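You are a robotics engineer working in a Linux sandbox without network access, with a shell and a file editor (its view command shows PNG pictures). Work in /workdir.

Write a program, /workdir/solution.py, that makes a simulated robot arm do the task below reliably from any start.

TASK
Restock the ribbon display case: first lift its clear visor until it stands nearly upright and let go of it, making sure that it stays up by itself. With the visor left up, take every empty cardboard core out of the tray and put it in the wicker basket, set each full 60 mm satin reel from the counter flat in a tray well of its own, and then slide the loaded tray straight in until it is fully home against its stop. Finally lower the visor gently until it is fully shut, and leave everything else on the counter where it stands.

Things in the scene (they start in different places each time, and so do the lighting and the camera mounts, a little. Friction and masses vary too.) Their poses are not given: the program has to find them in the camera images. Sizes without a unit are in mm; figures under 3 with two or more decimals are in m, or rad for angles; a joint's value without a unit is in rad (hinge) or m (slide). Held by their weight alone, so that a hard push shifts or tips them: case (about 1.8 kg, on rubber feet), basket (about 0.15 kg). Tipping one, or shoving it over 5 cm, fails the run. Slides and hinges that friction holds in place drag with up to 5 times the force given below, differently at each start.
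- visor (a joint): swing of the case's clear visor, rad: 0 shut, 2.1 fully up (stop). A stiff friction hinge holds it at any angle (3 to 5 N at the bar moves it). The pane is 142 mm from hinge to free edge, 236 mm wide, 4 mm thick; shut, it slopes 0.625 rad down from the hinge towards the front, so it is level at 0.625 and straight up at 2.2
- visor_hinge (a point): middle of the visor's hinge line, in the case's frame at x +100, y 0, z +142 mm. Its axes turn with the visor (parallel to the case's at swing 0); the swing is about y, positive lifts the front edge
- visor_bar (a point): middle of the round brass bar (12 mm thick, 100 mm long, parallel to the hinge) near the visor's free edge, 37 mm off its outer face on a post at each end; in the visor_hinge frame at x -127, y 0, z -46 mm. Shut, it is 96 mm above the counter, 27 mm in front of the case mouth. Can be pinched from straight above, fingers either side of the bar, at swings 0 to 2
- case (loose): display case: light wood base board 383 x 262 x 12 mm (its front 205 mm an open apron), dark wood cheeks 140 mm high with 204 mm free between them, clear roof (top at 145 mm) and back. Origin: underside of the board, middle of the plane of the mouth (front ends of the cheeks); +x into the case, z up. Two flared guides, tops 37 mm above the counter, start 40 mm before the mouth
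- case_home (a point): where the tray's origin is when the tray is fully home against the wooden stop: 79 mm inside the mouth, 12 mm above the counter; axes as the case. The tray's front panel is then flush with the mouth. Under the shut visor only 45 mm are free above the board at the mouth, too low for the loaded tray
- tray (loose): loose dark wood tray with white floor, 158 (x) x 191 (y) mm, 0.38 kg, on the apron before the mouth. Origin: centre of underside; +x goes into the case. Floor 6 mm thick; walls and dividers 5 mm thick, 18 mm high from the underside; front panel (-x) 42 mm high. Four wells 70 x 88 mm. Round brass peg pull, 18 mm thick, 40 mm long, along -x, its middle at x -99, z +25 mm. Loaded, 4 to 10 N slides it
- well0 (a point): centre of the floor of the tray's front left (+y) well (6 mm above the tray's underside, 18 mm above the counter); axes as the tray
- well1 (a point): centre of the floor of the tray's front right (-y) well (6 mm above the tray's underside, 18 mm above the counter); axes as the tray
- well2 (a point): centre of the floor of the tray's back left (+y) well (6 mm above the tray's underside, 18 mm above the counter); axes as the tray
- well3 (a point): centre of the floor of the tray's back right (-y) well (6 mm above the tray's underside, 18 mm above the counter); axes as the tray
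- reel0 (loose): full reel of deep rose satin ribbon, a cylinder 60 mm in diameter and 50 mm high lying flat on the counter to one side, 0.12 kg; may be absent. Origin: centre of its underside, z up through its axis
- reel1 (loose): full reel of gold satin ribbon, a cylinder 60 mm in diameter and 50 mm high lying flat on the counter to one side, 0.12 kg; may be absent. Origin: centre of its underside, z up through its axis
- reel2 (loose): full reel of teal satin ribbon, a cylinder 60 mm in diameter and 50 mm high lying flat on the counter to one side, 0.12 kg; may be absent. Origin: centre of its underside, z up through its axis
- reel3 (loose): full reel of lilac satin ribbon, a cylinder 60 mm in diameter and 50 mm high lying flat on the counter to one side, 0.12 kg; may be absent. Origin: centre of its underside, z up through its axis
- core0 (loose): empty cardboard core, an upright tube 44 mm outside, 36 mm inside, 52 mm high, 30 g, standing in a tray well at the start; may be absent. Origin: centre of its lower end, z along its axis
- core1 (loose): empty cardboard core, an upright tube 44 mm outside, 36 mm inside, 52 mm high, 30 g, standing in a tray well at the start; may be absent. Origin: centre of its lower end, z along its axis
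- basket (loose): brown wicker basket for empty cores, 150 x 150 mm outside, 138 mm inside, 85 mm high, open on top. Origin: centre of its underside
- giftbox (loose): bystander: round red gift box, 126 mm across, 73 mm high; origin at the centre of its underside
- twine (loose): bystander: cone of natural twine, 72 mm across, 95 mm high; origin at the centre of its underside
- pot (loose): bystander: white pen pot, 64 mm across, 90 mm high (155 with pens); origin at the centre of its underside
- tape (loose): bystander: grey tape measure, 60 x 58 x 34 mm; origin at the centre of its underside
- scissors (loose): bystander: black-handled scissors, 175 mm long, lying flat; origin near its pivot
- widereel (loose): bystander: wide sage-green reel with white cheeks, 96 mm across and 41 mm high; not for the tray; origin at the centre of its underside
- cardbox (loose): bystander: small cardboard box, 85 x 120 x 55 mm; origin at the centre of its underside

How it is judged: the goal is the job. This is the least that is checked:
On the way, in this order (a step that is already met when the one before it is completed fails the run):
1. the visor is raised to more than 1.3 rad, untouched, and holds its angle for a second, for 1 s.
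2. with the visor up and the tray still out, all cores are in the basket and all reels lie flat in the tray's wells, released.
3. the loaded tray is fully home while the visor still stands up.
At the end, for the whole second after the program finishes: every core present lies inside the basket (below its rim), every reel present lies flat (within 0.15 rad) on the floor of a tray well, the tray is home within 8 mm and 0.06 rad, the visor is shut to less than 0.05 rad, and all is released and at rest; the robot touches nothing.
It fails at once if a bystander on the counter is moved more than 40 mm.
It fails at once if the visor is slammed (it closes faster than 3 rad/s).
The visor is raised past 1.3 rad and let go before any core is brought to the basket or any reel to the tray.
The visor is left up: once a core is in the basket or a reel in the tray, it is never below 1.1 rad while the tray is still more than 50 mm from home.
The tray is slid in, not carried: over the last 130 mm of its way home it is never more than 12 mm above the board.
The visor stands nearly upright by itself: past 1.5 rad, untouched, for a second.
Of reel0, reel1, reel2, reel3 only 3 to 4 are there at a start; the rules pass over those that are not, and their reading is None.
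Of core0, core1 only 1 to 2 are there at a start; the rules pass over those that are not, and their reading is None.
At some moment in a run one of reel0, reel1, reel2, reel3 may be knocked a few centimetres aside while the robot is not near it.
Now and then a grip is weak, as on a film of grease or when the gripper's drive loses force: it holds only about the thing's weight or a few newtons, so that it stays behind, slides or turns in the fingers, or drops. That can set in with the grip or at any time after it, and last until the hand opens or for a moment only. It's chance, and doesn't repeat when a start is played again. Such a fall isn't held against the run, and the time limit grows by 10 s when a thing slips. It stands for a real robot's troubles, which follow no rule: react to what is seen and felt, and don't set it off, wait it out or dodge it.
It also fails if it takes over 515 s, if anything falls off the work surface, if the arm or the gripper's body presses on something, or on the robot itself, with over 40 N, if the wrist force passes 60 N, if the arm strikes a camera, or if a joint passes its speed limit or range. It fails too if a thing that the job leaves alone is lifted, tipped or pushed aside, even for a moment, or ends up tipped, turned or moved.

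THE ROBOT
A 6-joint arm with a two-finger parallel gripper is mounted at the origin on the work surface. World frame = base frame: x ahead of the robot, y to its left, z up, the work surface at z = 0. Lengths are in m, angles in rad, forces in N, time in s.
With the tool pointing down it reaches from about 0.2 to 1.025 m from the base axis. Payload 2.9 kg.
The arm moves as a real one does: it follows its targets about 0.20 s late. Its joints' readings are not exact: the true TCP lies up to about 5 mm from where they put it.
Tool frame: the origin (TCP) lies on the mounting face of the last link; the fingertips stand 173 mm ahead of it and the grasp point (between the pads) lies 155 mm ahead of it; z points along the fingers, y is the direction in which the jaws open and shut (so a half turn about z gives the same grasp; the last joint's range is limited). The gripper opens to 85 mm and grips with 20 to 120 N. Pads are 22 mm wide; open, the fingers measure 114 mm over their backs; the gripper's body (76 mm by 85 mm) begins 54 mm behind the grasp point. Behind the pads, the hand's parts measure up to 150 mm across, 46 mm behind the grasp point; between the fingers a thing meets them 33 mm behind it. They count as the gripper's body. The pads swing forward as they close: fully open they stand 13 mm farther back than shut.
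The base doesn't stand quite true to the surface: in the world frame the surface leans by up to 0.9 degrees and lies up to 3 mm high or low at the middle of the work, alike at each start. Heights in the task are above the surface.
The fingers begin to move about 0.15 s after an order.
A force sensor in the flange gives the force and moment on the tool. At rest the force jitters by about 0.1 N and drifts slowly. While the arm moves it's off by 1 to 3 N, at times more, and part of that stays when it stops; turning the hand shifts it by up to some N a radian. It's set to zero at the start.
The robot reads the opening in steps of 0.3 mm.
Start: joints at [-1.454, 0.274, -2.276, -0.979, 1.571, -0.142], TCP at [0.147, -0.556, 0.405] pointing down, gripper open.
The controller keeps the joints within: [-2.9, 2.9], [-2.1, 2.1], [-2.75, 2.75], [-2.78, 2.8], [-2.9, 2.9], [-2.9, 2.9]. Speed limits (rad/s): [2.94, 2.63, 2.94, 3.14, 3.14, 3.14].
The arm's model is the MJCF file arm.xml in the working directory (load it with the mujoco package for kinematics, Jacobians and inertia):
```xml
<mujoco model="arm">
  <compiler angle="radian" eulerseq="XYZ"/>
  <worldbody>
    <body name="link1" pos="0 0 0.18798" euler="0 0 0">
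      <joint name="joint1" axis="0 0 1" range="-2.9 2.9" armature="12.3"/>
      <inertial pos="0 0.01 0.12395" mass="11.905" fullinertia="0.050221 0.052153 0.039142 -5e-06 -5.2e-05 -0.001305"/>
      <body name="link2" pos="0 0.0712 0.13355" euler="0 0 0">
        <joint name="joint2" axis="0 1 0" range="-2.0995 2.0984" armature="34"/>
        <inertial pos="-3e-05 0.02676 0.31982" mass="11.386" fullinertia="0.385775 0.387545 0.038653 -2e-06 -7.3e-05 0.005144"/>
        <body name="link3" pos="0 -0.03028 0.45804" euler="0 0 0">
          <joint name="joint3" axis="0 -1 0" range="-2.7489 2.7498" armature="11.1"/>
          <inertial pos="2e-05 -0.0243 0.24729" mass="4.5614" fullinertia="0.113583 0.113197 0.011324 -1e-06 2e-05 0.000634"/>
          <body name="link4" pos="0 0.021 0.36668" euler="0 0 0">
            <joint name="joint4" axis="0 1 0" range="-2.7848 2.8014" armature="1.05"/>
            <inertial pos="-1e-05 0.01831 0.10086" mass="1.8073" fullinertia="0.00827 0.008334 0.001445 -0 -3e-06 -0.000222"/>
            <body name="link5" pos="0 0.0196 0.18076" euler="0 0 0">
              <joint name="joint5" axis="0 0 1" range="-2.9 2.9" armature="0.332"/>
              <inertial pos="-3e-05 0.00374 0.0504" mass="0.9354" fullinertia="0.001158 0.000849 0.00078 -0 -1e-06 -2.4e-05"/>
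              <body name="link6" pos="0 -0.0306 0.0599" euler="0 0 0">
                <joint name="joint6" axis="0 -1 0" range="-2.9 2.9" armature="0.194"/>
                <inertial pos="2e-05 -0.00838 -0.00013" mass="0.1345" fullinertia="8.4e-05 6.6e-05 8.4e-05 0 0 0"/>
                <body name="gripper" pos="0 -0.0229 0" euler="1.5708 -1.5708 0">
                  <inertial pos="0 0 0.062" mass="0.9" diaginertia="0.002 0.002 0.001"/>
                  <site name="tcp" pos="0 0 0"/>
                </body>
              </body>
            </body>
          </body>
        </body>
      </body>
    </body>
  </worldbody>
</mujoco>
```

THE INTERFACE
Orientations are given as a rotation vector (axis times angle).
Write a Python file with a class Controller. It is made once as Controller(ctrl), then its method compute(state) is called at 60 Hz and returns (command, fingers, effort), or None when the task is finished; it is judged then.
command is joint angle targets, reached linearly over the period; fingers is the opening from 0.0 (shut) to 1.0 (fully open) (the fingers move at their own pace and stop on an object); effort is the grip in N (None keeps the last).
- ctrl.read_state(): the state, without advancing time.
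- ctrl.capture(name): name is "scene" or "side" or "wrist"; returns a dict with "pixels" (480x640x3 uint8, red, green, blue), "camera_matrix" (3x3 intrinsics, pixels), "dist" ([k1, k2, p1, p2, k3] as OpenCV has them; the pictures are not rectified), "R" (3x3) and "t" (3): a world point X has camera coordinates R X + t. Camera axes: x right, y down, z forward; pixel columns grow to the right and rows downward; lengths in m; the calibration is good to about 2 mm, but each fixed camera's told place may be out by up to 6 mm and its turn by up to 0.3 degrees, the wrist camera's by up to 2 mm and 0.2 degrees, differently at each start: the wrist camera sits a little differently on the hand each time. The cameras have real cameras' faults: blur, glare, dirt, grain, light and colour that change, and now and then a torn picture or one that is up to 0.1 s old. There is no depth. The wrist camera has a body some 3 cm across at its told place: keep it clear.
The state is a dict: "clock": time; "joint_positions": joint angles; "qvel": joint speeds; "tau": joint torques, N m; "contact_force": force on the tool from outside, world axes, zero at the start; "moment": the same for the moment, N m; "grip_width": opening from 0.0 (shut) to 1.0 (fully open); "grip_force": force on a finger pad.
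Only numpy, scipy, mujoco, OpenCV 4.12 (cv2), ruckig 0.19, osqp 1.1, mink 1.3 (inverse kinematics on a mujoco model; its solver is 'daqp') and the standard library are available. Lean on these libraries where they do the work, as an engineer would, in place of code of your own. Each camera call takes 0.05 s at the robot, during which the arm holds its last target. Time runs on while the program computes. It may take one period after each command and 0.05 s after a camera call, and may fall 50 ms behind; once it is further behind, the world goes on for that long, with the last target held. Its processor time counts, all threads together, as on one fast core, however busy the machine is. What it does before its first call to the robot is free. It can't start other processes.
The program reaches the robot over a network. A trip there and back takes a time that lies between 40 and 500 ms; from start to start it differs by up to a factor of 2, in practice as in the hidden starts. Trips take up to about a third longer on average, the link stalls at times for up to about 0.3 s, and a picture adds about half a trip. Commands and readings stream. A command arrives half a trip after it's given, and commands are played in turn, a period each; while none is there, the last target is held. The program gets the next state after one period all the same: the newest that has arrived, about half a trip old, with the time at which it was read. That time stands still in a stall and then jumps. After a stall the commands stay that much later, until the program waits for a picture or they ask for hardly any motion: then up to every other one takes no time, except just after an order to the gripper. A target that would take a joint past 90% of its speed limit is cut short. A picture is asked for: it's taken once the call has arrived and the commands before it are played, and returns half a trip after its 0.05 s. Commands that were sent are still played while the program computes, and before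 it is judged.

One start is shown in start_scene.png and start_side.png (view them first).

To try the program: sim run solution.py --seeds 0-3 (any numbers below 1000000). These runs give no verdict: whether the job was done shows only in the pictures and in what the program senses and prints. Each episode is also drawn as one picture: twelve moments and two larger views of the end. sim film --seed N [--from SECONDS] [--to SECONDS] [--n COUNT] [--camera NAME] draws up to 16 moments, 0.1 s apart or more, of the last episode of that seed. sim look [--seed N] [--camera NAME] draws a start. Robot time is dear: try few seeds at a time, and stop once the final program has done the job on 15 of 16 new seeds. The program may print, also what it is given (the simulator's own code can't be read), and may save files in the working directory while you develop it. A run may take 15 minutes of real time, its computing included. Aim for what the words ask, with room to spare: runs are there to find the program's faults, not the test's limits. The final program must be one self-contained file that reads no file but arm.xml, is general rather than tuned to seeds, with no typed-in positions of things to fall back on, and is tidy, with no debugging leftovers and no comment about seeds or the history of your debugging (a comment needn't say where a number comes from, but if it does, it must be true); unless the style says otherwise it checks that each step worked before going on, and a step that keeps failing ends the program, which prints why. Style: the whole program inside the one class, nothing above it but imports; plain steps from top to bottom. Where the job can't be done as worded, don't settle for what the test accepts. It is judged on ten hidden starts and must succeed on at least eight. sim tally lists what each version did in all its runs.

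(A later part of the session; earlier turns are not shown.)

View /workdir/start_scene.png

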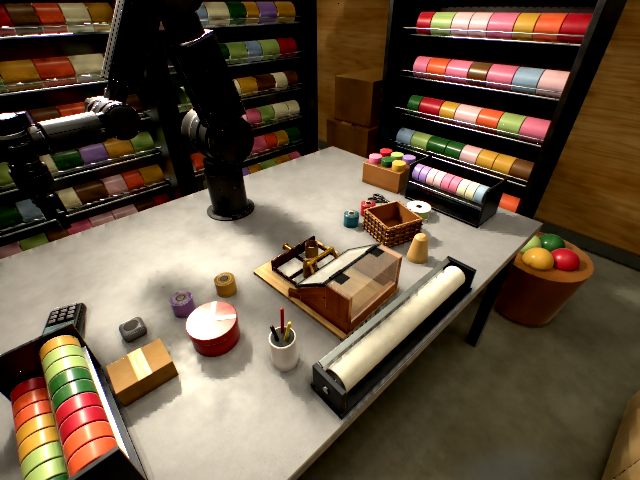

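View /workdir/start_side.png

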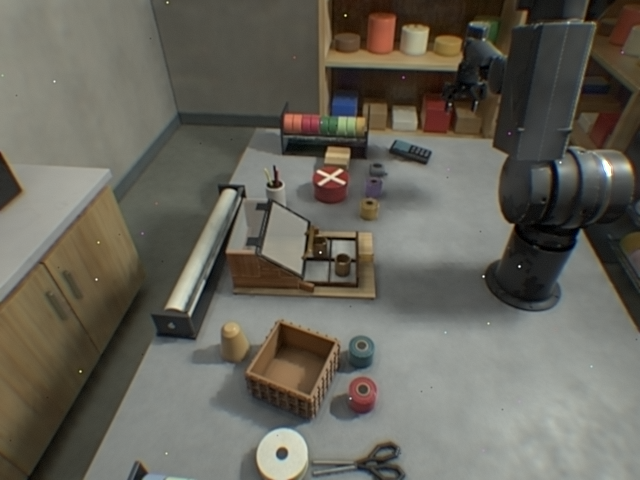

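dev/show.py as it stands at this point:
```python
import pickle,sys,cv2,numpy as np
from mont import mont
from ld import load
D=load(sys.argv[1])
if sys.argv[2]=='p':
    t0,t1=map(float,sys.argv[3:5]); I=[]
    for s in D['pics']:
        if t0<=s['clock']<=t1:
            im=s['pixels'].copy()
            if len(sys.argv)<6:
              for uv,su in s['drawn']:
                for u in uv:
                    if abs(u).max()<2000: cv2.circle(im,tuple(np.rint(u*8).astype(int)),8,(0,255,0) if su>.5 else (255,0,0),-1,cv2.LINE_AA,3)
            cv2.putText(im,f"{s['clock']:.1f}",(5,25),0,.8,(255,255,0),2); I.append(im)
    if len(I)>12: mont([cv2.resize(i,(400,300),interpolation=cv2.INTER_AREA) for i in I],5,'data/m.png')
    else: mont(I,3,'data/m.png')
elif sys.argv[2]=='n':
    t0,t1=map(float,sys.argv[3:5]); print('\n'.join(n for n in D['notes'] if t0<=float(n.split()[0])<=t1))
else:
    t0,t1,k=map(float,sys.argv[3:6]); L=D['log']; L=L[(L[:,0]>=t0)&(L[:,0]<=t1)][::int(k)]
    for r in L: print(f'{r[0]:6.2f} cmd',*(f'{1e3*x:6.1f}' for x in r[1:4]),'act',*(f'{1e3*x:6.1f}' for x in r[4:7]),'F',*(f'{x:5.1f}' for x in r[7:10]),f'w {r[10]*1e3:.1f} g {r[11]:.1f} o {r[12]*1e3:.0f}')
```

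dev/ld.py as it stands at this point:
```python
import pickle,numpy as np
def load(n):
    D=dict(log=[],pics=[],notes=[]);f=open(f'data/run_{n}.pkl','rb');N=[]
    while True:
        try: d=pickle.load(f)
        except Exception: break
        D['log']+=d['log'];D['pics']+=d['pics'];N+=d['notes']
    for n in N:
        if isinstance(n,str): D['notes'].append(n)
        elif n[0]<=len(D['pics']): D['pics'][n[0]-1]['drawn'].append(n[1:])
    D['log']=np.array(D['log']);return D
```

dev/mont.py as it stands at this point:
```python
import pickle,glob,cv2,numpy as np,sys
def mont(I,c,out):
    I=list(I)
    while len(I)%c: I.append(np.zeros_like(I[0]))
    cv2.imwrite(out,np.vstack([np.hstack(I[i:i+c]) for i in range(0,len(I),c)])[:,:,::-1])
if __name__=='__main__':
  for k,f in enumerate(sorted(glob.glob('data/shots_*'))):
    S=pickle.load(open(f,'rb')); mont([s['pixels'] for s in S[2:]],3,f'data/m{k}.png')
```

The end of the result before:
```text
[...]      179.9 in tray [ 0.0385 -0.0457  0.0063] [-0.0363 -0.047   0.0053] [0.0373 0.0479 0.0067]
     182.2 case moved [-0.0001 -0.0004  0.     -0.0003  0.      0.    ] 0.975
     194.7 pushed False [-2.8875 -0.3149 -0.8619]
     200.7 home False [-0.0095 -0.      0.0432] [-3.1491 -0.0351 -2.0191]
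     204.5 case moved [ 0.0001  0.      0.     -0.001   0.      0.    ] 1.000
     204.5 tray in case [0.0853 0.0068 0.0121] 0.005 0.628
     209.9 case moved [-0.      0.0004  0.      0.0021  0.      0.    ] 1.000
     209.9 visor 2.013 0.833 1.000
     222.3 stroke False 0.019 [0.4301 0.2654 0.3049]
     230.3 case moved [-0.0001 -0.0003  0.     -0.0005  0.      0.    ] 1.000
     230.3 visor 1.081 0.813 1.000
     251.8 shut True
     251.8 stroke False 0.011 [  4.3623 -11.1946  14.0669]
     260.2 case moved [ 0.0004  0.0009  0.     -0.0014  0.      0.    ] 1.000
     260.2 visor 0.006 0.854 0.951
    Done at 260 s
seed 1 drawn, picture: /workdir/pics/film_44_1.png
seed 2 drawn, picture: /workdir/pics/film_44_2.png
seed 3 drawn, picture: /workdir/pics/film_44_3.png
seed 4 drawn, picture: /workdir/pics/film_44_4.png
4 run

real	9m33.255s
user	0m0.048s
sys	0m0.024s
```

```bash
cd /workdir; python dev/show.py 5616 l 231 237 12;python dev/show.py 5614 l 281 293 20; python dev/show.py 5616 p 60 330
```

View /workdir/data/m.png

```text
231.01 cmd  626.7  -13.1  285.9 act  627.0  -13.9  287.1 F  -1.0  -0.5   0.4 w 27.9 g 0.0 o 28
231.21 cmd  626.7  -13.1  285.9 act  626.8  -13.8  285.8 F  -0.8  -0.5   0.7 w 27.9 g 0.0 o 28
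231.41 cmd  626.8  -13.1  285.6 act  626.7  -13.5  285.8 F  -0.8  -0.7   0.8 w 27.9 g 0.0 o 28
231.61 cmd  628.4  -13.3  280.3 act  626.7  -13.0  285.7 F  -1.0  -0.8   0.7 w 27.9 g 0.0 o 28
231.81 cmd  630.2  -13.6  274.5 act  626.7  -12.9  285.7 F  -1.0  -0.8   0.8 w 27.9 g 0.0 o 28
232.01 cmd  631.9  -13.8  268.8 act  626.8  -13.0  285.9 F  -1.3  -0.9   0.7 w 27.9 g 0.0 o 28
232.21 cmd  633.7  -14.1  263.1 act  627.7  -13.1  282.7 F  -0.7  -1.1   0.9 w 27.9 g 0.0 o 28
232.41 cmd  635.5  -14.3  257.3 act  629.0  -13.3  276.0 F  -0.6  -0.5   0.5 w 27.9 g 0.0 o 28
232.61 cmd  637.2  -14.5  251.6 act  630.2  -13.5  270.2 F  -1.1  -0.8   1.2 w 27.9 g 0.0 o 28
232.81 cmd  639.0  -14.8  245.9 act  631.4  -13.7  264.0 F  -0.8  -0.6   0.8 w 27.9 g 0.0 o 28
233.00 cmd  640.7  -15.0  240.1 act  633.2  -13.9  258.7 F  -1.8  -0.3   0.9 w 27.9 g 0.0 o 28
233.21 cmd  642.5  -15.3  234.4 act  636.2  -14.4  253.8 F  -1.8  -0.4   0.5 w 27.9 g 0.0 o 28
233.41 cmd  644.0  -15.5  229.5 act  638.1  -14.7  248.2 F  -1.0  -0.9   0.3 w 27.9 g 0.0 o 28
233.61 cmd  644.0  -15.5  229.4 act  640.0  -15.0  242.6 F  -1.4  -1.0   0.8 w 27.9 g 0.0 o 28
233.81 cmd  644.0  -15.5  229.4 act  641.7  -15.2  236.9 F  -1.5  -0.7   0.9 w 27.9 g 0.0 o 28
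234.01 cmd  644.0  -15.5  229.4 act  643.4  -15.3  231.2 F  -1.0  -0.7   0.5 w 27.9 g 0.0 o 28
234.21 cmd  644.0  -15.5  229.4 act  643.9  -15.1  229.3 F  -0.7  -0.5   0.8 w 27.9 g 0.0 o 0
234.41 cmd  644.0  -15.5  229.4 act  644.0  -15.1  229.6 F  -0.7  -0.6   0.8 w 27.9 g 0.0 o 0
234.61 cmd  644.0  -15.5  229.4 act  644.0  -15.1  229.6 F  -0.6  -0.7   1.1 w 27.9 g 0.0 o 0
234.81 cmd  644.0  -15.5  229.4 act  644.1  -15.1  229.6 F  -0.8  -0.6   0.7 w 23.2 g 0.0 o 0
235.01 cmd  644.0  -15.5  229.4 act  644.0  -15.1  229.6 F  -7.6   0.2   3.5 w 11.0 g 21.7 o 0
235.21 cmd  644.0  -15.5  229.4 act  644.0  -15.1  229.6 F  -7.5   0.3   3.5 w 11.0 g 21.7 o 0
235.41 cmd  641.4  -15.1  226.3 act  644.0  -15.1  229.6 F  -7.6   0.3   3.8 w 11.0 g 21.7 o 0
235.61 cmd  638.0  -14.7  221.9 act  644.0  -15.1  229.6 F  -7.5   0.4   3.7 w 11.0 g 21.7 o 0
235.81 cmd  634.8  -14.3  217.4 act  644.0  -15.1  229.6 F  -7.6   0.2   3.5 w 11.0 g 21.7 o 0
236.01 cmd  631.7  -13.9  212.8 act  644.6  -15.2  229.6 F -16.6   0.8   3.4 w 11.0 g 22.1 o 0
236.21 cmd  628.9  -13.5  208.1 act  644.2  -15.1  229.0 F -12.0  -0.5  18.5 w 11.0 g 23.0 o 0
236.40 cmd  626.2  -13.1  203.3 act  641.4  -14.7  225.4 F -20.2  -1.0  25.2 w 11.0 g 23.9 o 0
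236.61 cmd  626.2  -13.1  203.3 act  637.8  -14.2  220.4 F -28.5  -1.1  30.5 w 11.0 g 24.8 o 28
236.81 cmd  626.2  -13.1  203.3 act  634.6  -13.8  215.4 F -35.3   0.4  32.0 w 11.0 g 25.4 o 28
281.01 cmd  583.4  -16.3  149.6 act  591.3  -15.0  171.3 F  -9.2 -11.4  10.2 w 11.0 g 22.9 o 0
281.35 cmd  582.7  -16.3  140.9 act  589.2  -15.2  162.1 F  -8.2 -10.8   9.3 w 11.0 g 22.9 o 0
281.68 cmd  582.5  -16.4  132.2 act  587.9  -15.3  153.6 F  -6.3 -10.5   8.3 w 11.0 g 22.9 o 0
282.01 cmd  582.9  -16.4  123.4 act  586.6  -15.2  144.9 F  10.9  -9.8   6.9 w 11.0 g 22.5 o 0
282.34 cmd  584.0  -16.3  114.8 act  584.7  -14.8  135.4 F  15.0  -4.5   7.6 w 11.0 g 22.4 o 0
282.68 cmd  585.6  -16.3  106.2 act  584.4  -14.7  126.3 F  11.9  -3.7   8.2 w 11.0 g 22.3 o 0
283.01 cmd  587.0  -16.3  100.5 act  585.3  -14.9  117.6 F  10.2  -0.4   9.2 w 11.0 g 22.2 o 0
283.34 cmd  587.0  -16.3  100.5 act  586.7  -15.1  108.9 F   9.6   5.9   9.3 w 11.0 g 22.1 o 0
283.68 cmd  587.0  -16.3  100.5 act  588.3  -15.2  102.4 F  10.5   7.1  10.5 w 11.0 g 22.1 o 0
284.01 cmd  587.0  -16.3  100.5 act  588.3  -15.2  102.2 F   9.9   7.9  10.2 w 11.0 g 22.1 o 0
284.34 cmd  587.0  -16.3  100.5 act  588.3  -15.2  102.2 F   9.7   7.9  10.1 w 11.0 g 22.1 o 0
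284.68 cmd  587.0  -16.3  100.5 act  588.3  -15.2  102.2 F   9.6   7.7  10.4 w 11.0 g 22.1 o 0
285.01 cmd  587.0  -16.3  100.5 act  588.3  -15.2  102.2 F   9.7   7.8  10.0 w 11.0 g 22.1 o 0
285.34 cmd  587.0  -16.3  100.5 act  588.3  -15.2  102.2 F   9.6   7.7  10.1 w 11.0 g 22.1 o 0
285.68 cmd  587.1  -16.3  100.2 act  588.3  -15.2  102.2 F   9.7   7.9  10.1 w 11.0 g 22.1 o 0
286.01 cmd  587.2  -16.2   99.7 act  588.3  -15.2  102.2 F   9.8   7.8  10.2 w 11.0 g 22.1 o 0
286.34 cmd  587.4  -16.2   99.3 act  588.3  -15.2  102.2 F   9.7   7.9  10.0 w 11.0 g 22.1 o 0
286.68 cmd  587.5  -16.2   98.8 act  588.6  -15.2  101.3 F   9.9   8.9  10.4 w 11.0 g 22.1 o 0
287.01 cmd  587.6  -16.2   98.3 act  588.6  -15.2  101.0 F  11.2   9.2  10.4 w 11.0 g 22.0 o 0
287.34 cmd  587.8  -16.2   97.8 act  588.8  -15.2  100.5 F   9.9   9.8  10.5 w 11.0 g 22.0 o 0
287.68 cmd  587.9  -16.2   97.3 act  589.0  -15.2   99.9 F  10.1   8.3  10.9 w 11.0 g 22.1 o 0
288.01 cmd  588.1  -16.2   96.9 act  589.0  -15.2   99.6 F  12.6   8.3  11.5 w 11.0 g 22.1 o 0
288.34 cmd  588.2  -16.2   96.4 act  589.2  -15.2   99.0 F   9.2   9.6  10.8 w 11.0 g 22.0 o 0
288.68 cmd  588.4  -16.2   95.9 act  589.4  -15.3   98.5 F   8.8  10.6  10.5 w 11.0 g 22.0 o 0
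289.01 cmd  588.5  -16.2   95.4 act  589.5  -15.3   98.1 F   9.0  11.6  10.6 w 11.0 g 22.0 o 0
289.34 cmd  588.7  -16.2   95.0 act  589.6  -15.3   97.6 F   8.9  12.0  11.1 w 11.0 g 22.0 o 0
289.68 cmd  588.8  -16.2   94.5 act  589.8  -15.2   97.1 F   8.3  10.2  11.0 w 11.0 g 22.0 o 0
290.02 cmd  589.0  -16.2   94.0 act  590.0  -15.3   96.5 F   9.8  11.1  11.3 w 11.0 g 22.0 o 0
290.34 cmd  589.1  -16.2   93.5 act  590.0  -15.3   96.2 F  11.6  11.3  11.4 w 11.0 g 22.0 o 0
290.68 cmd  589.3  -16.2   93.1 act  590.3  -15.3   95.7 F   8.7  12.8  10.8 w 11.0 g 22.0 o 0
291.02 cmd  589.5  -16.2   92.6 act  590.4  -15.3   95.1 F   9.5  11.1  11.4 w 11.0 g 22.0 o 0
291.34 cmd  589.6  -16.2   92.1 act  590.5  -15.3   94.9 F  11.6  11.2  12.0 w 11.0 g 22.0 o 0
291.68 cmd  589.8  -16.2   91.6 act  590.7  -15.3   94.3 F   8.6  12.9  11.0 w 11.0 g 22.0 o 0
292.02 cmd  589.9  -16.2   91.2 act  590.9  -15.3   93.7 F   9.6  13.6  11.3 w 11.0 g 22.0 o 0
292.34 cmd  590.1  -16.2   90.7 act  591.0  -15.3   93.4 F  11.2  13.9  11.7 w 11.0 g 22.0 o 0
292.68 cmd  590.3  -16.2   90.2 act  591.2  -15.3   92.8 F   8.4  12.7  10.6 w 11.0 g 22.0 o 0
```

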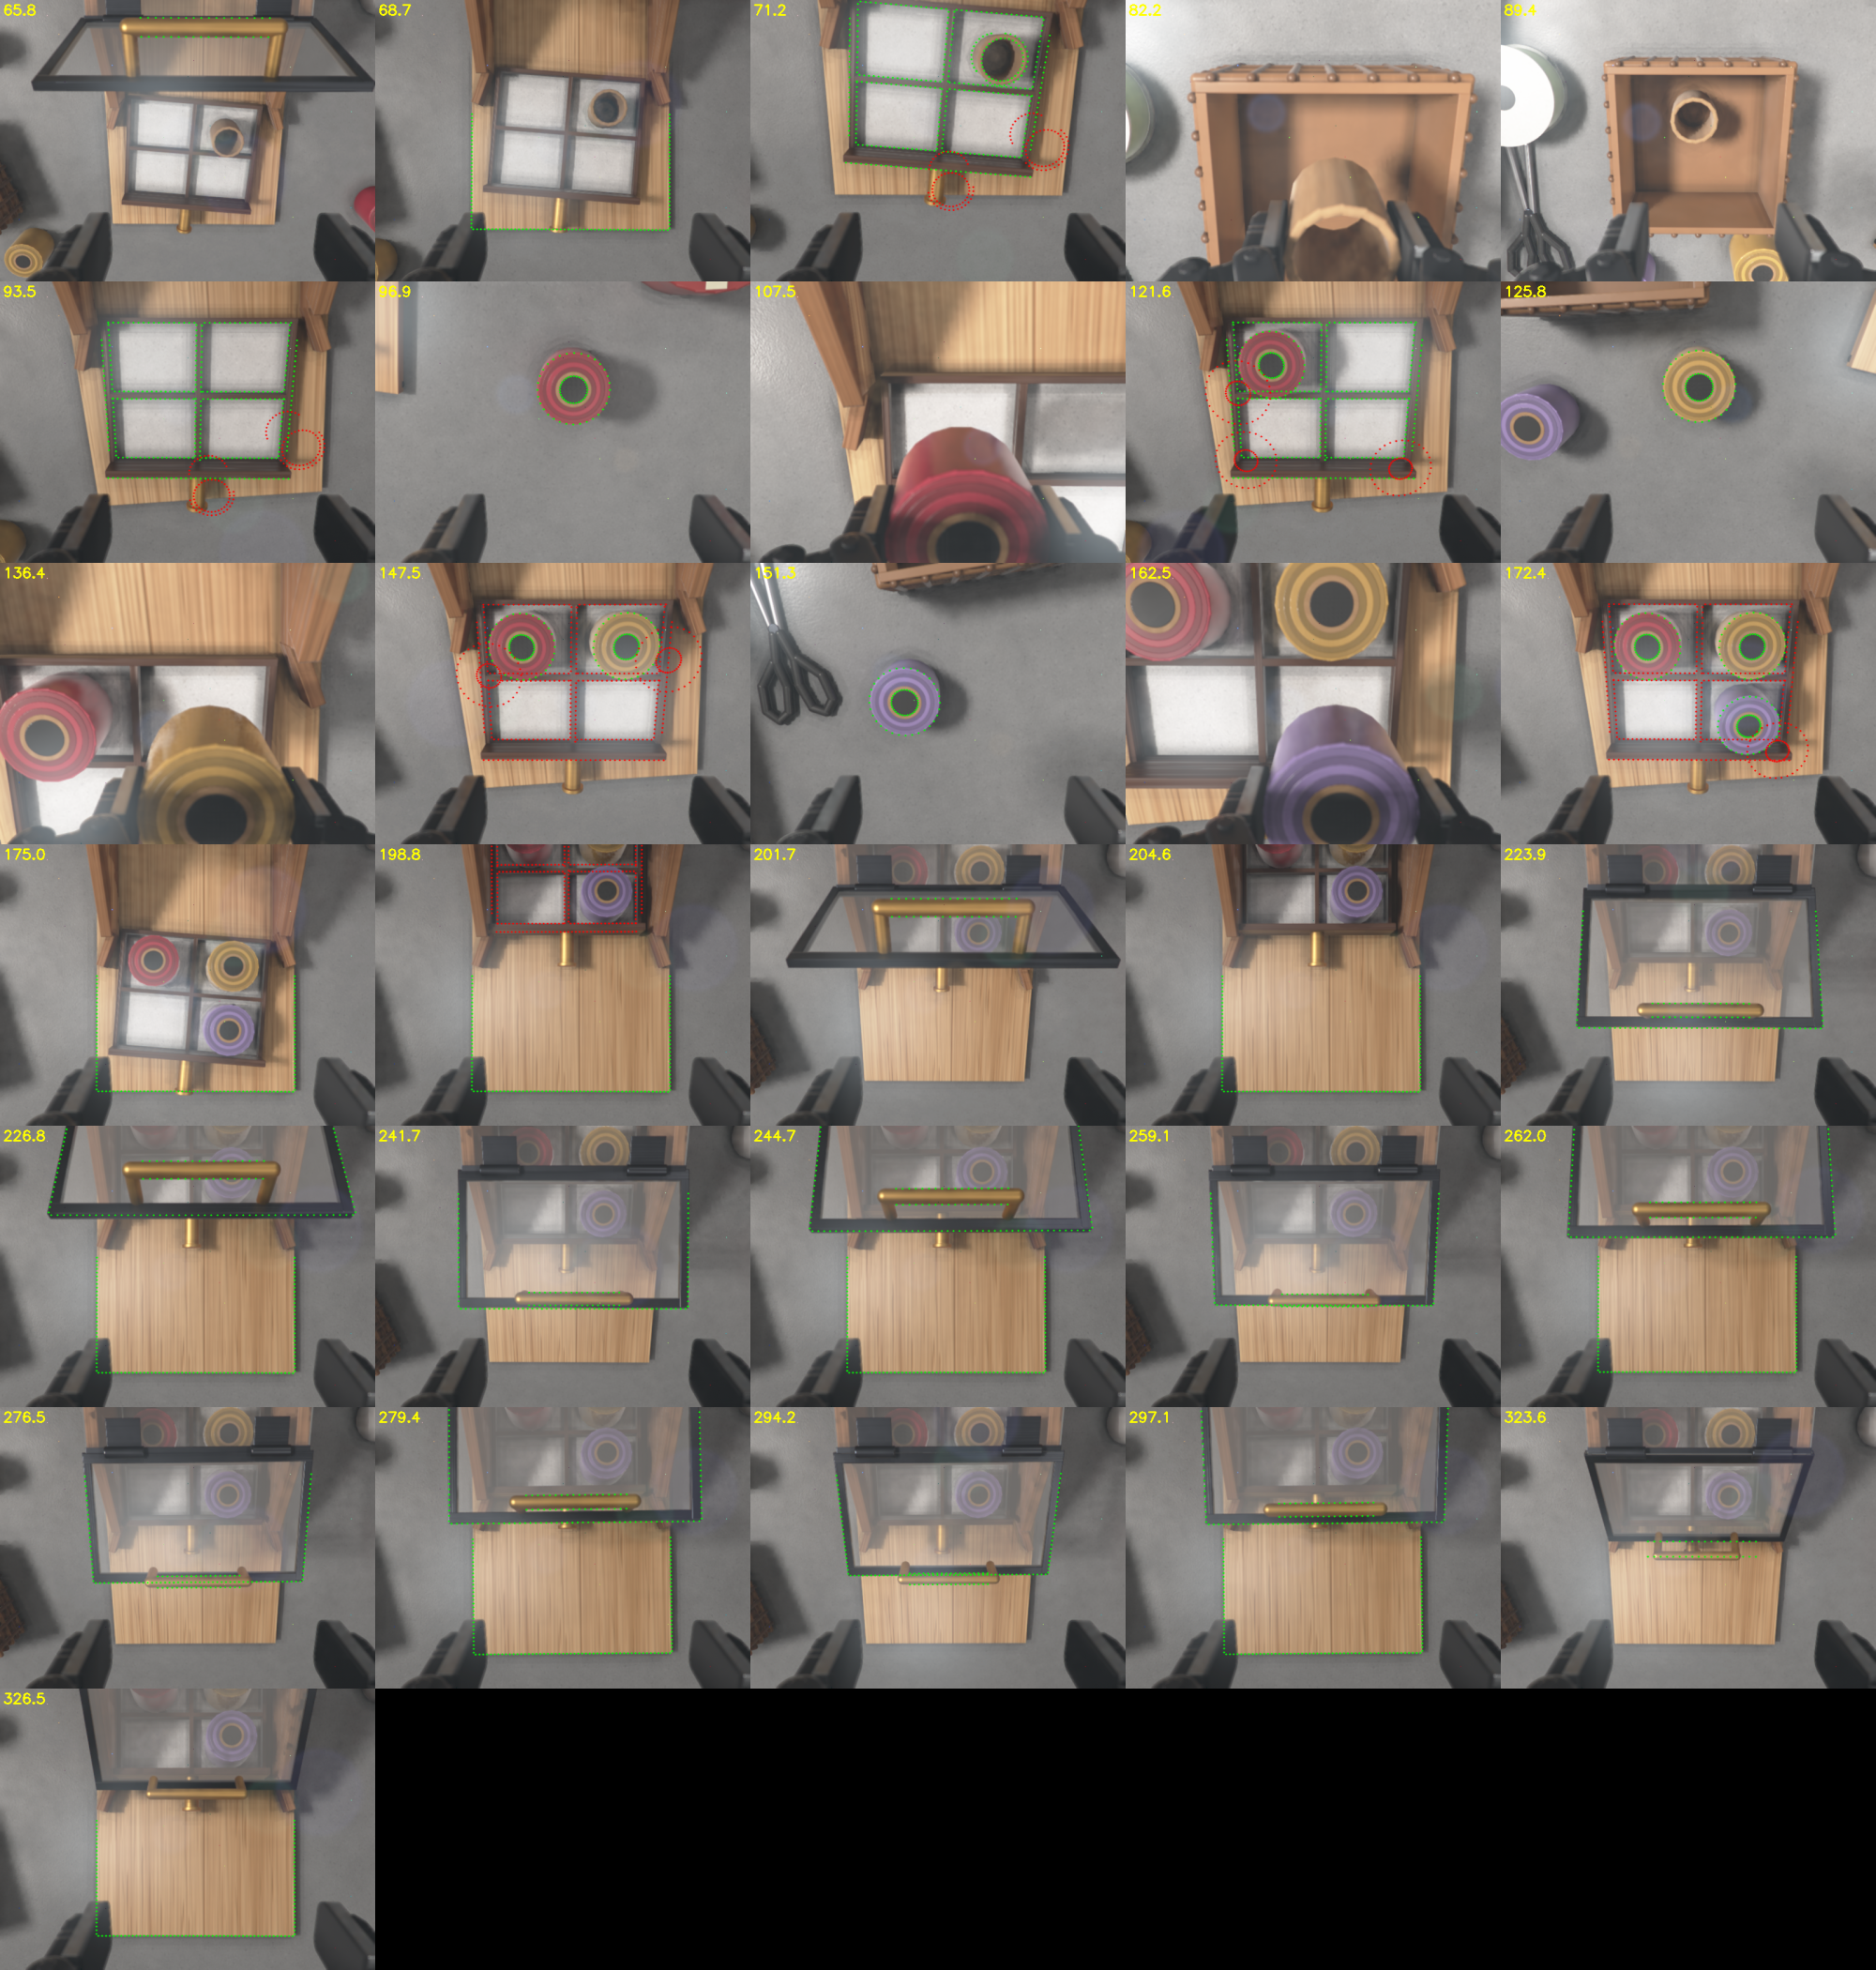

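```bash
cd /workdir; python - <<'E'
import sys; sys.path.insert(0,'dev')
from ld import load; from mont import mont
import cv2,numpy as np
I=[]
for n,t in ((5616,198.8),(5614,223.3),(5617,204.5)):
    s=min(load(n)['pics'],key=lambda s:abs(s['clock']-t))
    im=cv2.resize(s['pixels'][:260,120:520],None,fx=2.4,fy=2.4,interpolation=cv2.INTER_CUBIC);I.append(im.copy())
    for uv,su in s['drawn']:
        for u in uv: cv2.circle(im,tuple(np.rint((u-(120,0)+.5)*2.4).astype(int)),1,(0,255,0),-1)
    I.append(im)
mont(I,2,'data/m.png')
E
python dev/show.py 5614 l 203 221 25
```

View /workdir/data/m.png

```text
203.02 cmd  425.5  -25.3   87.8 act  429.5  -25.6   87.2 F  -1.9  -0.1  -0.3 w 59.9 g 0.0 o 60
203.43 cmd  425.5  -25.3   87.8 act  429.5  -25.6   87.2 F  -2.1  -0.2  -0.2 w 59.9 g 0.0 o 60
203.84 cmd  425.5  -25.3   86.4 act  429.5  -25.6   87.2 F  -1.8  -0.2  -0.2 w 59.9 g 0.0 o 60
204.26 cmd  425.5  -25.3   73.9 act  429.5  -25.6   87.2 F  -2.0  -0.1  -0.3 w 59.9 g 0.0 o 60
204.68 cmd  425.5  -25.3   61.4 act  428.7  -25.4   81.7 F  -2.1   0.7  -0.4 w 59.9 g 0.0 o 60
205.09 cmd  425.5  -25.3   48.9 act  426.3  -24.8   69.6 F  -2.0   0.3  -0.3 w 59.9 g 0.0 o 60
205.51 cmd  425.5  -25.3   37.8 act  423.3  -24.0   57.3 F  -2.5   0.3  -0.6 w 59.9 g 0.0 o 60
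205.93 cmd  425.5  -25.3   37.8 act  425.3  -25.3   45.0 F  -2.0   0.7  -0.4 w 59.9 g 0.0 o 60
206.34 cmd  425.5  -25.3   37.8 act  425.4  -25.2   37.9 F  -2.3   0.6   0.3 w 59.9 g 0.0 o 60
206.76 cmd  434.3  -24.8   37.9 act  425.7  -25.3   38.0 F  -1.8   0.6   0.1 w 59.9 g 0.0 o 60
207.18 cmd  444.7  -24.2   38.0 act  426.7  -25.5   36.0 F  -2.2   0.3   0.1 w 59.9 g 0.0 o 60
207.59 cmd  455.1  -23.6   38.1 act  437.6  -25.4   37.9 F  -2.0   0.4  -0.4 w 59.9 g 0.0 o 60
208.01 cmd  465.5  -22.9   38.2 act  447.7  -24.4   37.9 F  -4.7  -0.2  -0.8 w 59.9 g 1.0 o 60
208.43 cmd  475.9  -22.3   38.4 act  458.3  -23.4   38.1 F  -3.8  -0.2  -2.1 w 59.9 g 0.8 o 60
208.84 cmd  486.3  -21.7   38.5 act  468.8  -22.7   38.3 F  -4.2  -0.3  -2.2 w 59.9 g 0.8 o 60
209.26 cmd  496.7  -21.1   38.6 act  479.2  -22.1   38.4 F  -4.4   0.3  -1.7 w 59.9 g 0.8 o 60
209.68 cmd  507.1  -20.5   38.7 act  489.6  -21.5   38.5 F  -3.7   0.4  -2.2 w 59.9 g 0.8 o 60
210.09 cmd  517.6  -20.0   38.8 act  500.0  -20.9   38.6 F  -4.1  -0.0  -2.1 w 59.9 g 0.8 o 60
210.52 cmd  528.0  -19.5   38.9 act  510.8  -20.3   39.0 F  -3.6  -0.1  -2.2 w 59.9 g 0.8 o 60
210.93 cmd  538.4  -19.1   39.1 act  521.5  -19.9   39.8 F  -4.3   0.1  -2.0 w 59.9 g 0.8 o 60
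211.34 cmd  548.8  -18.7   39.2 act  532.3  -19.6   41.0 F  -4.0  -0.3  -2.8 w 59.9 g 0.8 o 60
211.76 cmd  559.2  -18.3   39.3 act  541.9  -19.1   39.5 F  -5.5  -0.4   3.4 w 59.9 g 1.5 o 60
212.18 cmd  569.6  -17.8   39.4 act  552.0  -18.5   39.2 F  -5.2  -0.2   0.4 w 59.9 g 1.1 o 60
212.59 cmd  580.0  -17.4   39.5 act  562.4  -18.1   39.2 F  -4.1  -0.5  -2.7 w 59.9 g 0.8 o 60
213.02 cmd  590.4  -17.0   39.7 act  573.1  -17.7   39.4 F  -3.7  -0.1  -2.2 w 59.9 g 0.8 o 60
213.43 cmd  594.6  -16.8   39.7 act  583.0  -17.3   39.0 F  -5.5  -0.6   3.2 w 59.9 g 1.6 o 60
213.84 cmd  594.6  -16.8   39.7 act  591.6  -16.5   36.1 F  -3.3  -0.3  -2.1 w 59.9 g 0.8 o 60
214.26 cmd  594.8  -16.8   39.7 act  594.4  -16.6   39.4 F  -3.5   0.5  -2.7 w 59.9 g 0.8 o 60
214.68 cmd  595.7  -16.8   39.7 act  594.6  -16.7   39.7 F  -3.5   0.5  -2.3 w 59.9 g 0.8 o 60
215.10 cmd  596.5  -16.7   39.7 act  595.2  -16.8   39.8 F  -4.0   0.4  -1.3 w 59.9 g 0.9 o 60
215.51 cmd  597.3  -16.7   39.7 act  596.0  -16.6   39.8 F  -3.6  -0.3  -0.9 w 59.9 g 0.7 o 60
215.93 cmd  598.2  -16.7   39.7 act  596.8  -16.5   39.7 F  -4.6   0.3  -0.6 w 59.9 g 1.0 o 60
216.34 cmd  599.0  -16.6   39.7 act  597.6  -16.5   39.7 F  -4.0  -0.0  -0.9 w 59.9 g 1.0 o 60
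216.76 cmd  599.8  -16.6   39.8 act  598.4  -16.6   39.7 F  -4.3   0.8  -1.3 w 59.9 g 0.9 o 60
217.18 cmd  600.7  -16.6   39.8 act  599.3  -16.6   39.7 F  -4.4   0.6  -1.4 w 59.9 g 0.9 o 60
217.59 cmd  601.5  -16.5   39.8 act  600.1  -16.6   39.7 F  -4.2   0.3  -1.7 w 59.9 g 0.9 o 60
218.01 cmd  602.3  -16.5   39.8 act  600.9  -16.5   39.7 F  -3.8   0.4  -2.1 w 59.9 g 0.8 o 60
218.43 cmd  603.2  -16.5   39.8 act  601.7  -16.7   39.8 F  -4.2   0.7  -1.7 w 59.9 g 0.8 o 60
218.84 cmd  604.0  -16.4   39.8 act  602.6  -16.6   39.8 F  -4.0   0.2  -2.0 w 59.9 g 0.8 o 60
219.26 cmd  604.6  -16.4   39.8 act  603.4  -16.6   39.8 F  -4.1  -0.0  -2.5 w 59.9 g 0.8 o 60
219.68 cmd  601.0  -16.6   39.9 act  604.1  -16.5   39.7 F  -6.7   0.9  -1.6 w 59.9 g 2.1 o 60
220.09 cmd  593.8  -16.7   51.2 act  604.2  -16.4   39.7 F -10.4   0.7   0.4 w 59.9 g 3.9 o 60
220.51 cmd  578.8  -16.7  111.2 act  601.6  -15.9   42.3 F  -2.2   0.3  -0.5 w 59.9 g 0.0 o 60
220.93 cmd  566.7  -16.7  159.5 act  589.2  -15.7   71.1 F  -2.0   0.7  -0.1 w 59.9 g 0.0 o 60
```

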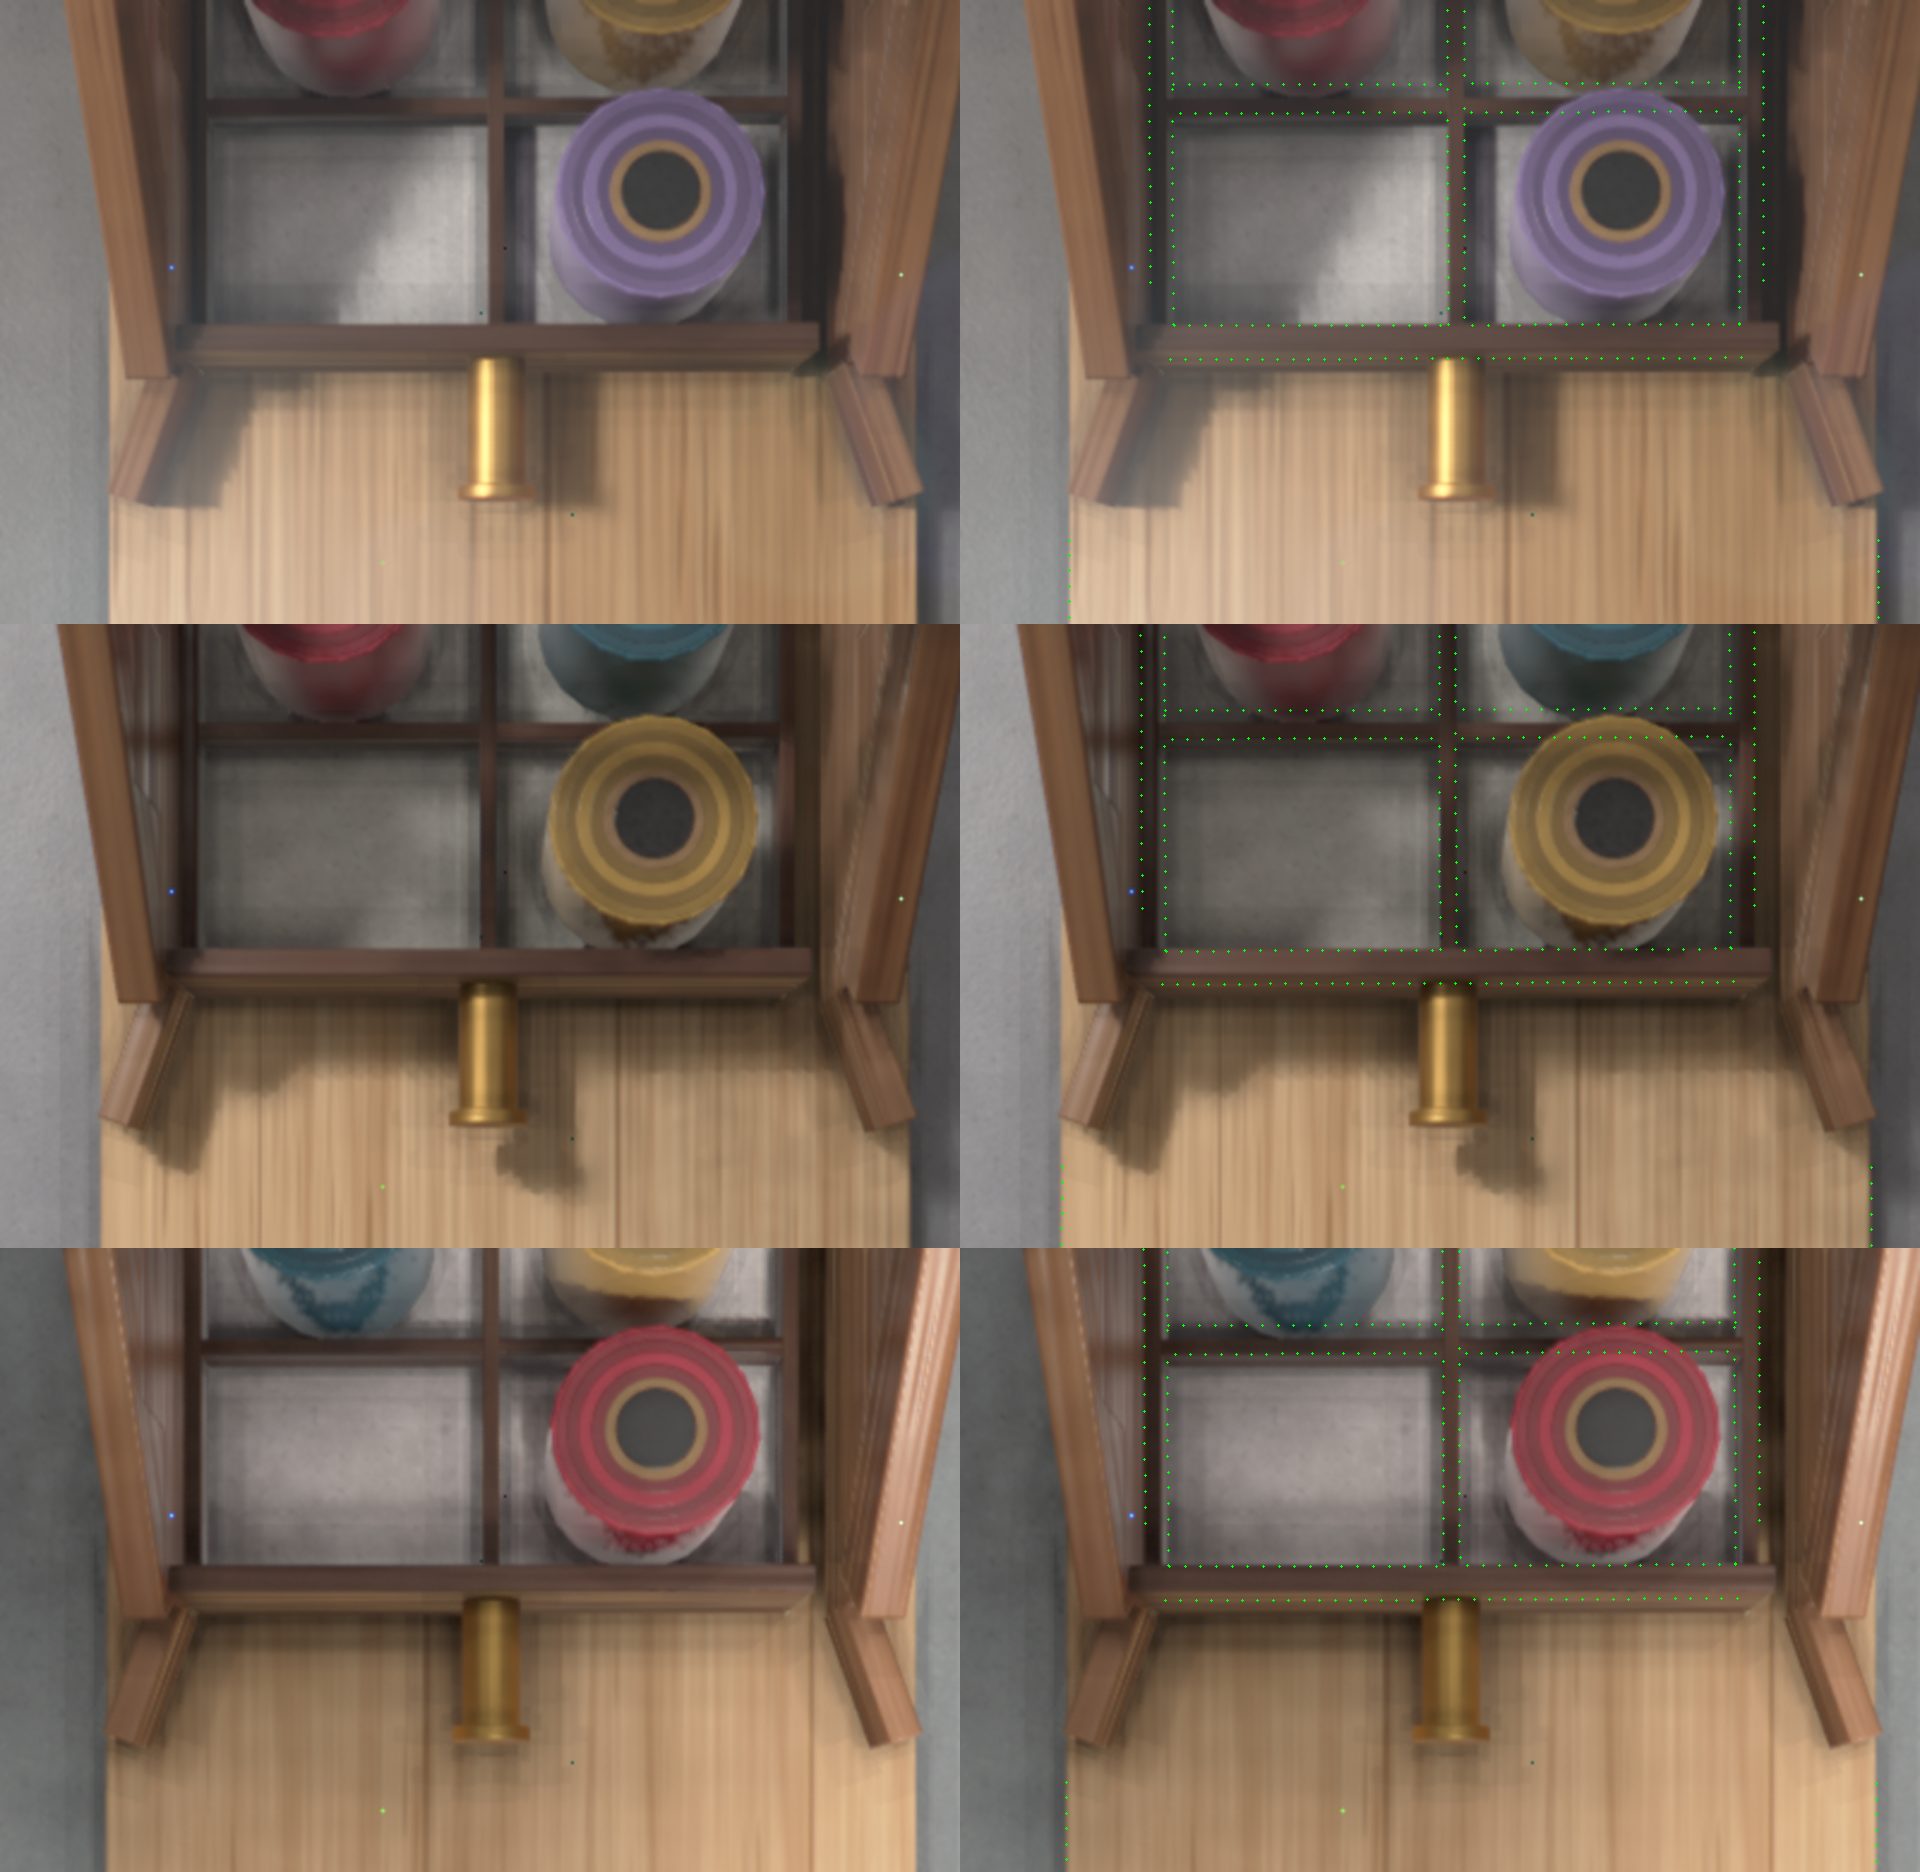

